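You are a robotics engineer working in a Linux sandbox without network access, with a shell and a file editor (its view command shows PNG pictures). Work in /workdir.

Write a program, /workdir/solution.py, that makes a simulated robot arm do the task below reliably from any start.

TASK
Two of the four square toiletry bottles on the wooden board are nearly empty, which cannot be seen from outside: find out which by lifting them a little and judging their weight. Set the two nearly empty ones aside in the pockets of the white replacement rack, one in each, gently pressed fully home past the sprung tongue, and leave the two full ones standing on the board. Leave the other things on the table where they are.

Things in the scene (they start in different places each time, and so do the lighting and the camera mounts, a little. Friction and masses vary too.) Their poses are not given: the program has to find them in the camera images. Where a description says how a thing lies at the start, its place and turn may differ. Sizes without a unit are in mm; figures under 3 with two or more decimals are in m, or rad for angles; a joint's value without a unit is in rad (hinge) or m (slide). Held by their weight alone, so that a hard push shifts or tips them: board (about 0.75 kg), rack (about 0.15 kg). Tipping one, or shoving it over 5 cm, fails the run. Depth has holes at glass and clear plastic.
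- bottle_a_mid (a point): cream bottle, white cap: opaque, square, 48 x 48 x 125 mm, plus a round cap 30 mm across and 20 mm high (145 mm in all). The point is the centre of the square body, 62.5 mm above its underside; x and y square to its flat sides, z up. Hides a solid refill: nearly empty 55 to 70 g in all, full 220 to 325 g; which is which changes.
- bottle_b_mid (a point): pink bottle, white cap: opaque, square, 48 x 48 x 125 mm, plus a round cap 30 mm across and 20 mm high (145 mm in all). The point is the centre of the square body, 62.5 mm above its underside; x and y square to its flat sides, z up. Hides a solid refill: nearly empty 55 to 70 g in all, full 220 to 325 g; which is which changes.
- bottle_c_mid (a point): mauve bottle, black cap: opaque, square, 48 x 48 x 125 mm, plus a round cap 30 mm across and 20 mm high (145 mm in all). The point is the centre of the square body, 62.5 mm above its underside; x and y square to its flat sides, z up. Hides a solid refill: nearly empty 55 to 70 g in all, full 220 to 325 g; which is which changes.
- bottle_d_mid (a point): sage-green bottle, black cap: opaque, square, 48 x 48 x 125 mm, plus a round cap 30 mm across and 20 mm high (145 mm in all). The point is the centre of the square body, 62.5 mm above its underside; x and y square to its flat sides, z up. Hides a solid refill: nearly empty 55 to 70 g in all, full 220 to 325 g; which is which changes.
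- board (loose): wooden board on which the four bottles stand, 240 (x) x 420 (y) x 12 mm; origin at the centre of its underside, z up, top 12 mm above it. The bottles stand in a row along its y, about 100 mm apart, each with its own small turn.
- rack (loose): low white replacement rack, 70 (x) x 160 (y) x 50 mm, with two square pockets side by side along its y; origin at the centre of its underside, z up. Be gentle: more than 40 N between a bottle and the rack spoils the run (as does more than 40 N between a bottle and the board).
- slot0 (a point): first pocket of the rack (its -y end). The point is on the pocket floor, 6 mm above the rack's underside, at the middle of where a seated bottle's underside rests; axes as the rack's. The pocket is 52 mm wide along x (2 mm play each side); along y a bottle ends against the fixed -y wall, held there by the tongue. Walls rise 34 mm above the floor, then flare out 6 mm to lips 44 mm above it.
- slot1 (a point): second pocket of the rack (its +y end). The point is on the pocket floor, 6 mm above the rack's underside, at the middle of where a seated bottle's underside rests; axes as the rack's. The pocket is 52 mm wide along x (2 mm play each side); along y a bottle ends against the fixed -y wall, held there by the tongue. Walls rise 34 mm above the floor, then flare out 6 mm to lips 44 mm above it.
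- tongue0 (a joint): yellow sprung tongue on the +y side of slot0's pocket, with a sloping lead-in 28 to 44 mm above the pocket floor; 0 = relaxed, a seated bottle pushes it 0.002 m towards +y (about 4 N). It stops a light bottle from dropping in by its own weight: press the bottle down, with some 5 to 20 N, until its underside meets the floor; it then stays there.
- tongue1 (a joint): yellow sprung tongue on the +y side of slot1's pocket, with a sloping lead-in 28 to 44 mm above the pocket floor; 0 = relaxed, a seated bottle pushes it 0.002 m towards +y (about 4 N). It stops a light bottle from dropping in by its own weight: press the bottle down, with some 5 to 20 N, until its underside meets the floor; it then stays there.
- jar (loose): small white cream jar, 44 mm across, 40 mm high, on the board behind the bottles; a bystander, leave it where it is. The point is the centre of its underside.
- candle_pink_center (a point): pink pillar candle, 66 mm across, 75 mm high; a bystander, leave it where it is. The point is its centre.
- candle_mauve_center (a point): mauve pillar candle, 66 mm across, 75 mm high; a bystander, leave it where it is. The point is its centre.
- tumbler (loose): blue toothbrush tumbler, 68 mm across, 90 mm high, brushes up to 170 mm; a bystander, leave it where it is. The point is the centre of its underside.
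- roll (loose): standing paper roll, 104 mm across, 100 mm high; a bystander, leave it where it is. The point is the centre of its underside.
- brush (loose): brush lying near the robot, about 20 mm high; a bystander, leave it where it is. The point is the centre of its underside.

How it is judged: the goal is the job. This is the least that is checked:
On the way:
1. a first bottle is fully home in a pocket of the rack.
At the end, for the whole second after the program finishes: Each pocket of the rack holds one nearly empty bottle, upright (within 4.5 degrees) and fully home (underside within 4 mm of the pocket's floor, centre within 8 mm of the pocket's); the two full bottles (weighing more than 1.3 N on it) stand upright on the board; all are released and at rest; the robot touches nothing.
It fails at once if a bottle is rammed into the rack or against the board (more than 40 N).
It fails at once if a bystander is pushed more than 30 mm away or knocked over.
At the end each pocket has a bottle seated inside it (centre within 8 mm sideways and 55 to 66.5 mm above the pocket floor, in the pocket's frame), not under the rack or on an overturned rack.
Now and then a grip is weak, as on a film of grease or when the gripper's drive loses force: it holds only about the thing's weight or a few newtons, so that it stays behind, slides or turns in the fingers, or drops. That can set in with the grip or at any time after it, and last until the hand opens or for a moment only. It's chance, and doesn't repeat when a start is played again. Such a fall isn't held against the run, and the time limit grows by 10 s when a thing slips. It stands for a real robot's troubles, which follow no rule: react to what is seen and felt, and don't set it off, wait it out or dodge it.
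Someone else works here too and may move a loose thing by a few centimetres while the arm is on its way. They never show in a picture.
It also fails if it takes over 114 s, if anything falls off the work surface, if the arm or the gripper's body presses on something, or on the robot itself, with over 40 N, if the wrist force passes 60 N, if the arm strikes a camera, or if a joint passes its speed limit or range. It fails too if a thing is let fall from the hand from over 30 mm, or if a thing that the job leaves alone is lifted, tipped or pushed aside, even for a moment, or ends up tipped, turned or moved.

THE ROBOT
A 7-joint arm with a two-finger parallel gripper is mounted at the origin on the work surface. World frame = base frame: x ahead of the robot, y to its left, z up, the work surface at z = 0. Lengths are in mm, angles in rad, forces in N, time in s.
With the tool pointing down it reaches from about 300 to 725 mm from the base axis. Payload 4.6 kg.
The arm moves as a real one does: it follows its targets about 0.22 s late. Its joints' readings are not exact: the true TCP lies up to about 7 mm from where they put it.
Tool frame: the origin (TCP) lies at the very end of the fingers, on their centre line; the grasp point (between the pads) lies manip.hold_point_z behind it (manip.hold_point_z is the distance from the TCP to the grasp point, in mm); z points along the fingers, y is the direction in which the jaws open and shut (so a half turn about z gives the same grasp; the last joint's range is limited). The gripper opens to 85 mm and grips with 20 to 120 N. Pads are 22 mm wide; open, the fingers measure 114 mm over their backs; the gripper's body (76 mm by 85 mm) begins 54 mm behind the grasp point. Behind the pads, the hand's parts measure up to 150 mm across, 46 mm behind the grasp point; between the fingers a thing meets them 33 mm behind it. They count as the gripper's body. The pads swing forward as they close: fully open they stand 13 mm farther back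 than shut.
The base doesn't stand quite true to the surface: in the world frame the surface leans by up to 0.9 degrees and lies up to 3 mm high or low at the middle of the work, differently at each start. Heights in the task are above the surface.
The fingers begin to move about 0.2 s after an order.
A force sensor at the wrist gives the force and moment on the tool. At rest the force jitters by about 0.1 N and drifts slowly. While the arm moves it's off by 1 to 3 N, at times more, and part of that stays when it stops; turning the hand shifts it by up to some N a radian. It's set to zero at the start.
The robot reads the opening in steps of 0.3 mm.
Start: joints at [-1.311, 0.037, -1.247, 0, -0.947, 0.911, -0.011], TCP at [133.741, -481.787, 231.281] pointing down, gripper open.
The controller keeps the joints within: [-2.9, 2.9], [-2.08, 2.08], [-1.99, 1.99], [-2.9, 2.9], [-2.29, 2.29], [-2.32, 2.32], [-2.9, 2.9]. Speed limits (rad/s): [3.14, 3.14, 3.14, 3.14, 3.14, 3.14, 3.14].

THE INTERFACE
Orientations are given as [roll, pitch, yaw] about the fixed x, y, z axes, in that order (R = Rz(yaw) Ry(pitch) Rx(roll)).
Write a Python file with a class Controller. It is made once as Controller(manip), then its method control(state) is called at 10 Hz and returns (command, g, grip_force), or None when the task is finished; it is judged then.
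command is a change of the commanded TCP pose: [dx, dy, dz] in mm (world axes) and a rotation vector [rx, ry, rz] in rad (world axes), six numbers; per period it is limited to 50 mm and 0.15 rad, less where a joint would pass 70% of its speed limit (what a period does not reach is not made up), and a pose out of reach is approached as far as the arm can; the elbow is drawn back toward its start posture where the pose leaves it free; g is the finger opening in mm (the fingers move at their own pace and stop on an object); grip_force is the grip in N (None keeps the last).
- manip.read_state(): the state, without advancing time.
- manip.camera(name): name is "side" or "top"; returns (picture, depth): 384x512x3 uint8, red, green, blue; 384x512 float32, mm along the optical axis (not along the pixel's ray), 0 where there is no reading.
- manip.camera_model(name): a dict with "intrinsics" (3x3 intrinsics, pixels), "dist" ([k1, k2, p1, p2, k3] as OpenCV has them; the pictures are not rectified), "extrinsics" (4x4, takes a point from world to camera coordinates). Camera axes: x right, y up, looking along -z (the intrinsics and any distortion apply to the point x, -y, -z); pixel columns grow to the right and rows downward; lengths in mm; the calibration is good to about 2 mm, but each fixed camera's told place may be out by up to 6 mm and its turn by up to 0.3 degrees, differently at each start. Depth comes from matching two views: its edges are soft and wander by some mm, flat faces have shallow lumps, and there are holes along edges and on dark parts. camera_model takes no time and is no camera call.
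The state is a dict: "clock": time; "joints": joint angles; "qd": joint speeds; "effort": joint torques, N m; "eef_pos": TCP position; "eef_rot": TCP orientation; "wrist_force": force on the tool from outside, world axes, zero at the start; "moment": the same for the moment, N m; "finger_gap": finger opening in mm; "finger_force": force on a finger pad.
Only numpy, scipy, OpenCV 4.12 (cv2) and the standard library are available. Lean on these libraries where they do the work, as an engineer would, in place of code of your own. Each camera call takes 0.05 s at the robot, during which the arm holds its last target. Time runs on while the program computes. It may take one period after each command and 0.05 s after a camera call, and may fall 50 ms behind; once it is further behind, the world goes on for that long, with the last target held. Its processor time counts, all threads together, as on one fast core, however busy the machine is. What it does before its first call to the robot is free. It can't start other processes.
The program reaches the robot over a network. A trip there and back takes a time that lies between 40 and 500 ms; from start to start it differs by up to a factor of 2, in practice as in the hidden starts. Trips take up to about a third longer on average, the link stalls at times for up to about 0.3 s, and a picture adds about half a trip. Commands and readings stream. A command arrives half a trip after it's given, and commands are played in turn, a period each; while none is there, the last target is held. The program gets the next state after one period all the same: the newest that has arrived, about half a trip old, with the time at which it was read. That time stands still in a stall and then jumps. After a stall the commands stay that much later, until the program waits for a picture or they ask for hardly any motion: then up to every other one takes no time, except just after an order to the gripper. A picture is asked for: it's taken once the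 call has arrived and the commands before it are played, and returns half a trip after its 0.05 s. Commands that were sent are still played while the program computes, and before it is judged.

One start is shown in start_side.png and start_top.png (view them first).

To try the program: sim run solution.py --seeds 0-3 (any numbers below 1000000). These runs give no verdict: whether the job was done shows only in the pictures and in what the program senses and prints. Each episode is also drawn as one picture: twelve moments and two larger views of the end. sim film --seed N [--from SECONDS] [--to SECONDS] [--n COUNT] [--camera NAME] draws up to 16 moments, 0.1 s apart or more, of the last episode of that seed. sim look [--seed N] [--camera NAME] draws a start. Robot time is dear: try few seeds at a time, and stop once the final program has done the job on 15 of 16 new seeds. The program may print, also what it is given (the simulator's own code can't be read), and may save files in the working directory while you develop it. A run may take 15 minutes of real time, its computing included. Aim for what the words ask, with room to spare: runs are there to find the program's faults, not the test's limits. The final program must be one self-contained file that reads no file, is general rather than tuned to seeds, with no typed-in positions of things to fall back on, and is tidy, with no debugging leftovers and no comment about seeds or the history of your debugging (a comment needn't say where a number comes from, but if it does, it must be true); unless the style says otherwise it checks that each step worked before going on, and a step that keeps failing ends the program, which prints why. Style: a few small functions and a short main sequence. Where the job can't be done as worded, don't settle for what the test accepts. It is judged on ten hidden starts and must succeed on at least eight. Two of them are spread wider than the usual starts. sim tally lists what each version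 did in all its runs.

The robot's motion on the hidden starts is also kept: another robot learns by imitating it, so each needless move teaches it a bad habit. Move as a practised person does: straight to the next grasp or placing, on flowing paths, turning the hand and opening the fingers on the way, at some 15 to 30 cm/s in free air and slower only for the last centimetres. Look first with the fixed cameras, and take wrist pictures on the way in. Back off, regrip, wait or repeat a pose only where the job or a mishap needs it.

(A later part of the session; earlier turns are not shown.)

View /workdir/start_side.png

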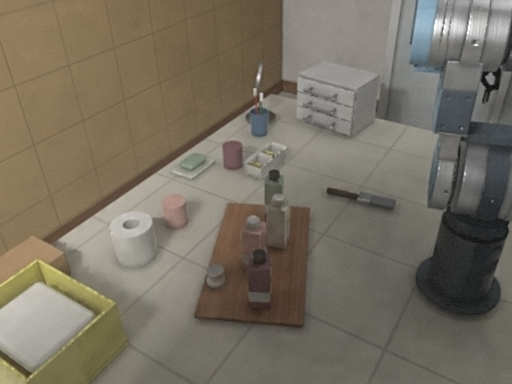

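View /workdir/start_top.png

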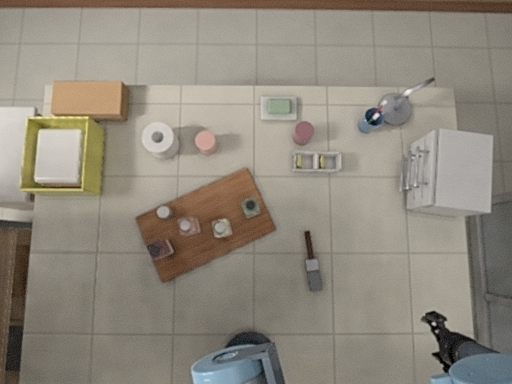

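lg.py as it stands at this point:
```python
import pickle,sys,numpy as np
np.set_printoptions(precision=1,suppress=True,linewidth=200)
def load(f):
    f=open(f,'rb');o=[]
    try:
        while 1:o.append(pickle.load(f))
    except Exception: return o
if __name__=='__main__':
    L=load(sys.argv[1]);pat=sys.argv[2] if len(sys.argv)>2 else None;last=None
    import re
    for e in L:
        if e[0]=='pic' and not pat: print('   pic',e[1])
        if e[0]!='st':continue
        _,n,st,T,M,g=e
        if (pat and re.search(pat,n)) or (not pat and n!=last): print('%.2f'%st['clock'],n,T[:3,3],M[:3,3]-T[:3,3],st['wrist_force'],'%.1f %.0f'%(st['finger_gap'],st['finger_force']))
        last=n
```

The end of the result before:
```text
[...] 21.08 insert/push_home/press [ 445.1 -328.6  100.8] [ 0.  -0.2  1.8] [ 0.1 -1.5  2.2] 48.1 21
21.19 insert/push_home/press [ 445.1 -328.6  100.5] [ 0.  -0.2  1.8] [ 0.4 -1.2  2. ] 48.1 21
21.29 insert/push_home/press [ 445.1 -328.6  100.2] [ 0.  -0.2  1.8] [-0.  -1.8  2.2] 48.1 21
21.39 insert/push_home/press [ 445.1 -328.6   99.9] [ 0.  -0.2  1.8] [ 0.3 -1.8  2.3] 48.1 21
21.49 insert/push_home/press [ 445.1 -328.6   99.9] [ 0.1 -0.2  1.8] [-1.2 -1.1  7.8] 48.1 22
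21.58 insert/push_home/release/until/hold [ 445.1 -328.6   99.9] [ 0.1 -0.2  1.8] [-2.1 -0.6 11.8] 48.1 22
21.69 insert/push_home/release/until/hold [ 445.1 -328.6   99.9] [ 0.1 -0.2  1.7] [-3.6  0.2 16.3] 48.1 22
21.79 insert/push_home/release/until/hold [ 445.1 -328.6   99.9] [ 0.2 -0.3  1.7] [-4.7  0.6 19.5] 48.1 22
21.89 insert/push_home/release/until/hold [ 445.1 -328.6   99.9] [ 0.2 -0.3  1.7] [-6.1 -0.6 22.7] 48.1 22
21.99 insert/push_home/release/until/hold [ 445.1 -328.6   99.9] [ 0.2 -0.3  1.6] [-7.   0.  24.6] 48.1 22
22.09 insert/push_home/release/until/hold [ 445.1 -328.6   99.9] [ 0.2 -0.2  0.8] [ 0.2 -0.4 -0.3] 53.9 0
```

```bash
cd /workdir; cat > kin.py <<'E'
import glob,numpy as np
from lg import load
np.set_printoptions(precision=2,suppress=True,linewidth=200)
Q=[];P=[]
for f in glob.glob('data/r*.pkl'):
    L=[e for e in load(f) if e[0]=='st']
    Q+=[e[2]['joints'] for e in L];P+=[e[2]['eef_pos'] for e in L]
    for i,e in enumerate(L):
        if e[1].startswith('weigh/shut/feel') and not L[i-1][1].startswith('weigh/shut/feel'): print('tare',np.array([x[2]['wrist_force'][2] for x in L[i:i+6]]),end=' ')
        if e[1].startswith('weigh/feel') and not L[i-1][1].startswith('weigh/feel'): print('held',np.array([x[2]['wrist_force'][2] for x in L[i-2:i+5]]))
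Q=np.array(Q);P=np.array(P)
r=P[:,0]*np.cos(Q[:,0])+P[:,1]*np.sin(Q[:,0]);t=-P[:,0]*np.sin(Q[:,0])+P[:,1]*np.cos(Q[:,0]);print(t.mean(),t.std(),Q.min(0),Q.max(0))
a=[Q[:,1],Q[:,1]-Q[:,2],Q[:,1]-Q[:,2]-Q[:,4],Q[:,1]-Q[:,2]-Q[:,4]+Q[:,5]]
A=np.vstack([np.array([np.sin(x) for x in a]+[0*r]).T,np.array([np.cos(x) for x in a]+[0*r+1]).T]);b=np.r_[r,P[:,2]]
x=np.linalg.lstsq(A,b,rcond=None)[0];print(x,np.std(A@x-b))
E
python3 kin.py
```

```text
tare [-0.16  0.25 -0.04  0.06  0.05  0.3 ] held [-2.99 -2.39 -3.07 -3.15 -3.15 -3.28 -3.02]
tare [-0.11 -0.12  0.04 -0.02 -0.23 -0.15] held [-0.65 -0.92 -0.98 -0.78 -0.66 -0.78 -0.91]
tare [0.32 0.07 0.33 0.27 0.14 0.14] held [-2.4  -2.15 -2.37 -2.52 -2.73 -2.6  -2.63]
tare [0.26 0.35 0.06 0.48 0.25 0.11] held [-0.39 -0.04 -0.56 -0.65 -0.52 -0.32 -0.62]
tare [0.18 0.04 0.17 0.2  0.22 0.22] held [-0.62 -0.87 -0.62 -0.53 -0.72 -0.73 -0.79]
tare [0.17 0.14 0.18 0.28 0.22 0.04] held [-2.45 -2.61 -2.34 -2.57 -2.78 -2.56 -2.66]
tare [0.05 0.13 0.4  0.18 0.05 0.01] held [-2.68 -2.46 -2.62 -2.61 -2.91 -2.72 -2.82]
tare [-0.2  -0.    0.04  0.04 -0.19 -0.23] held [-0.89 -0.86 -0.75 -0.66 -0.7  -0.63 -0.76]
tare [ 0.29  0.12  0.13  0.23 -0.07  0.25] held [-0.4  -0.29 -0.61 -0.65 -0.68 -0.68 -0.96]
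tare [0.21 0.21 0.19 0.14 0.17 0.2 ] held [-0.68 -0.34 -0.99 -0.83 -1.02 -0.58 -0.73]
tare [ 0.16  0.12 -0.11  0.22  0.17 -0.15] held [-0.47 -0.67 -1.03 -0.92 -1.   -0.92 -1.21]
tare [-0.04  0.12 -0.14 -0.08 -0.2  -0.48] held [-3.03 -2.97 -3.25 -3.33 -3.2  -3.37 -3.24]
tare [-0.05 -0.   -0.06  0.13  0.13  0.  ] held [-0.34 -0.66 -0.6  -0.66 -0.89 -0.66 -0.8 ]
6.224786929953099 3.921367542067258 [-1.31 -0.32 -1.61 -0.01 -1.13  0.64 -0.01] [ 0.51  0.71 -0.66  0.02 -0.59  1.2   2.12]
[277.34 395.82 139.36 368.02 295.6 ] 0.032930674615510164
```

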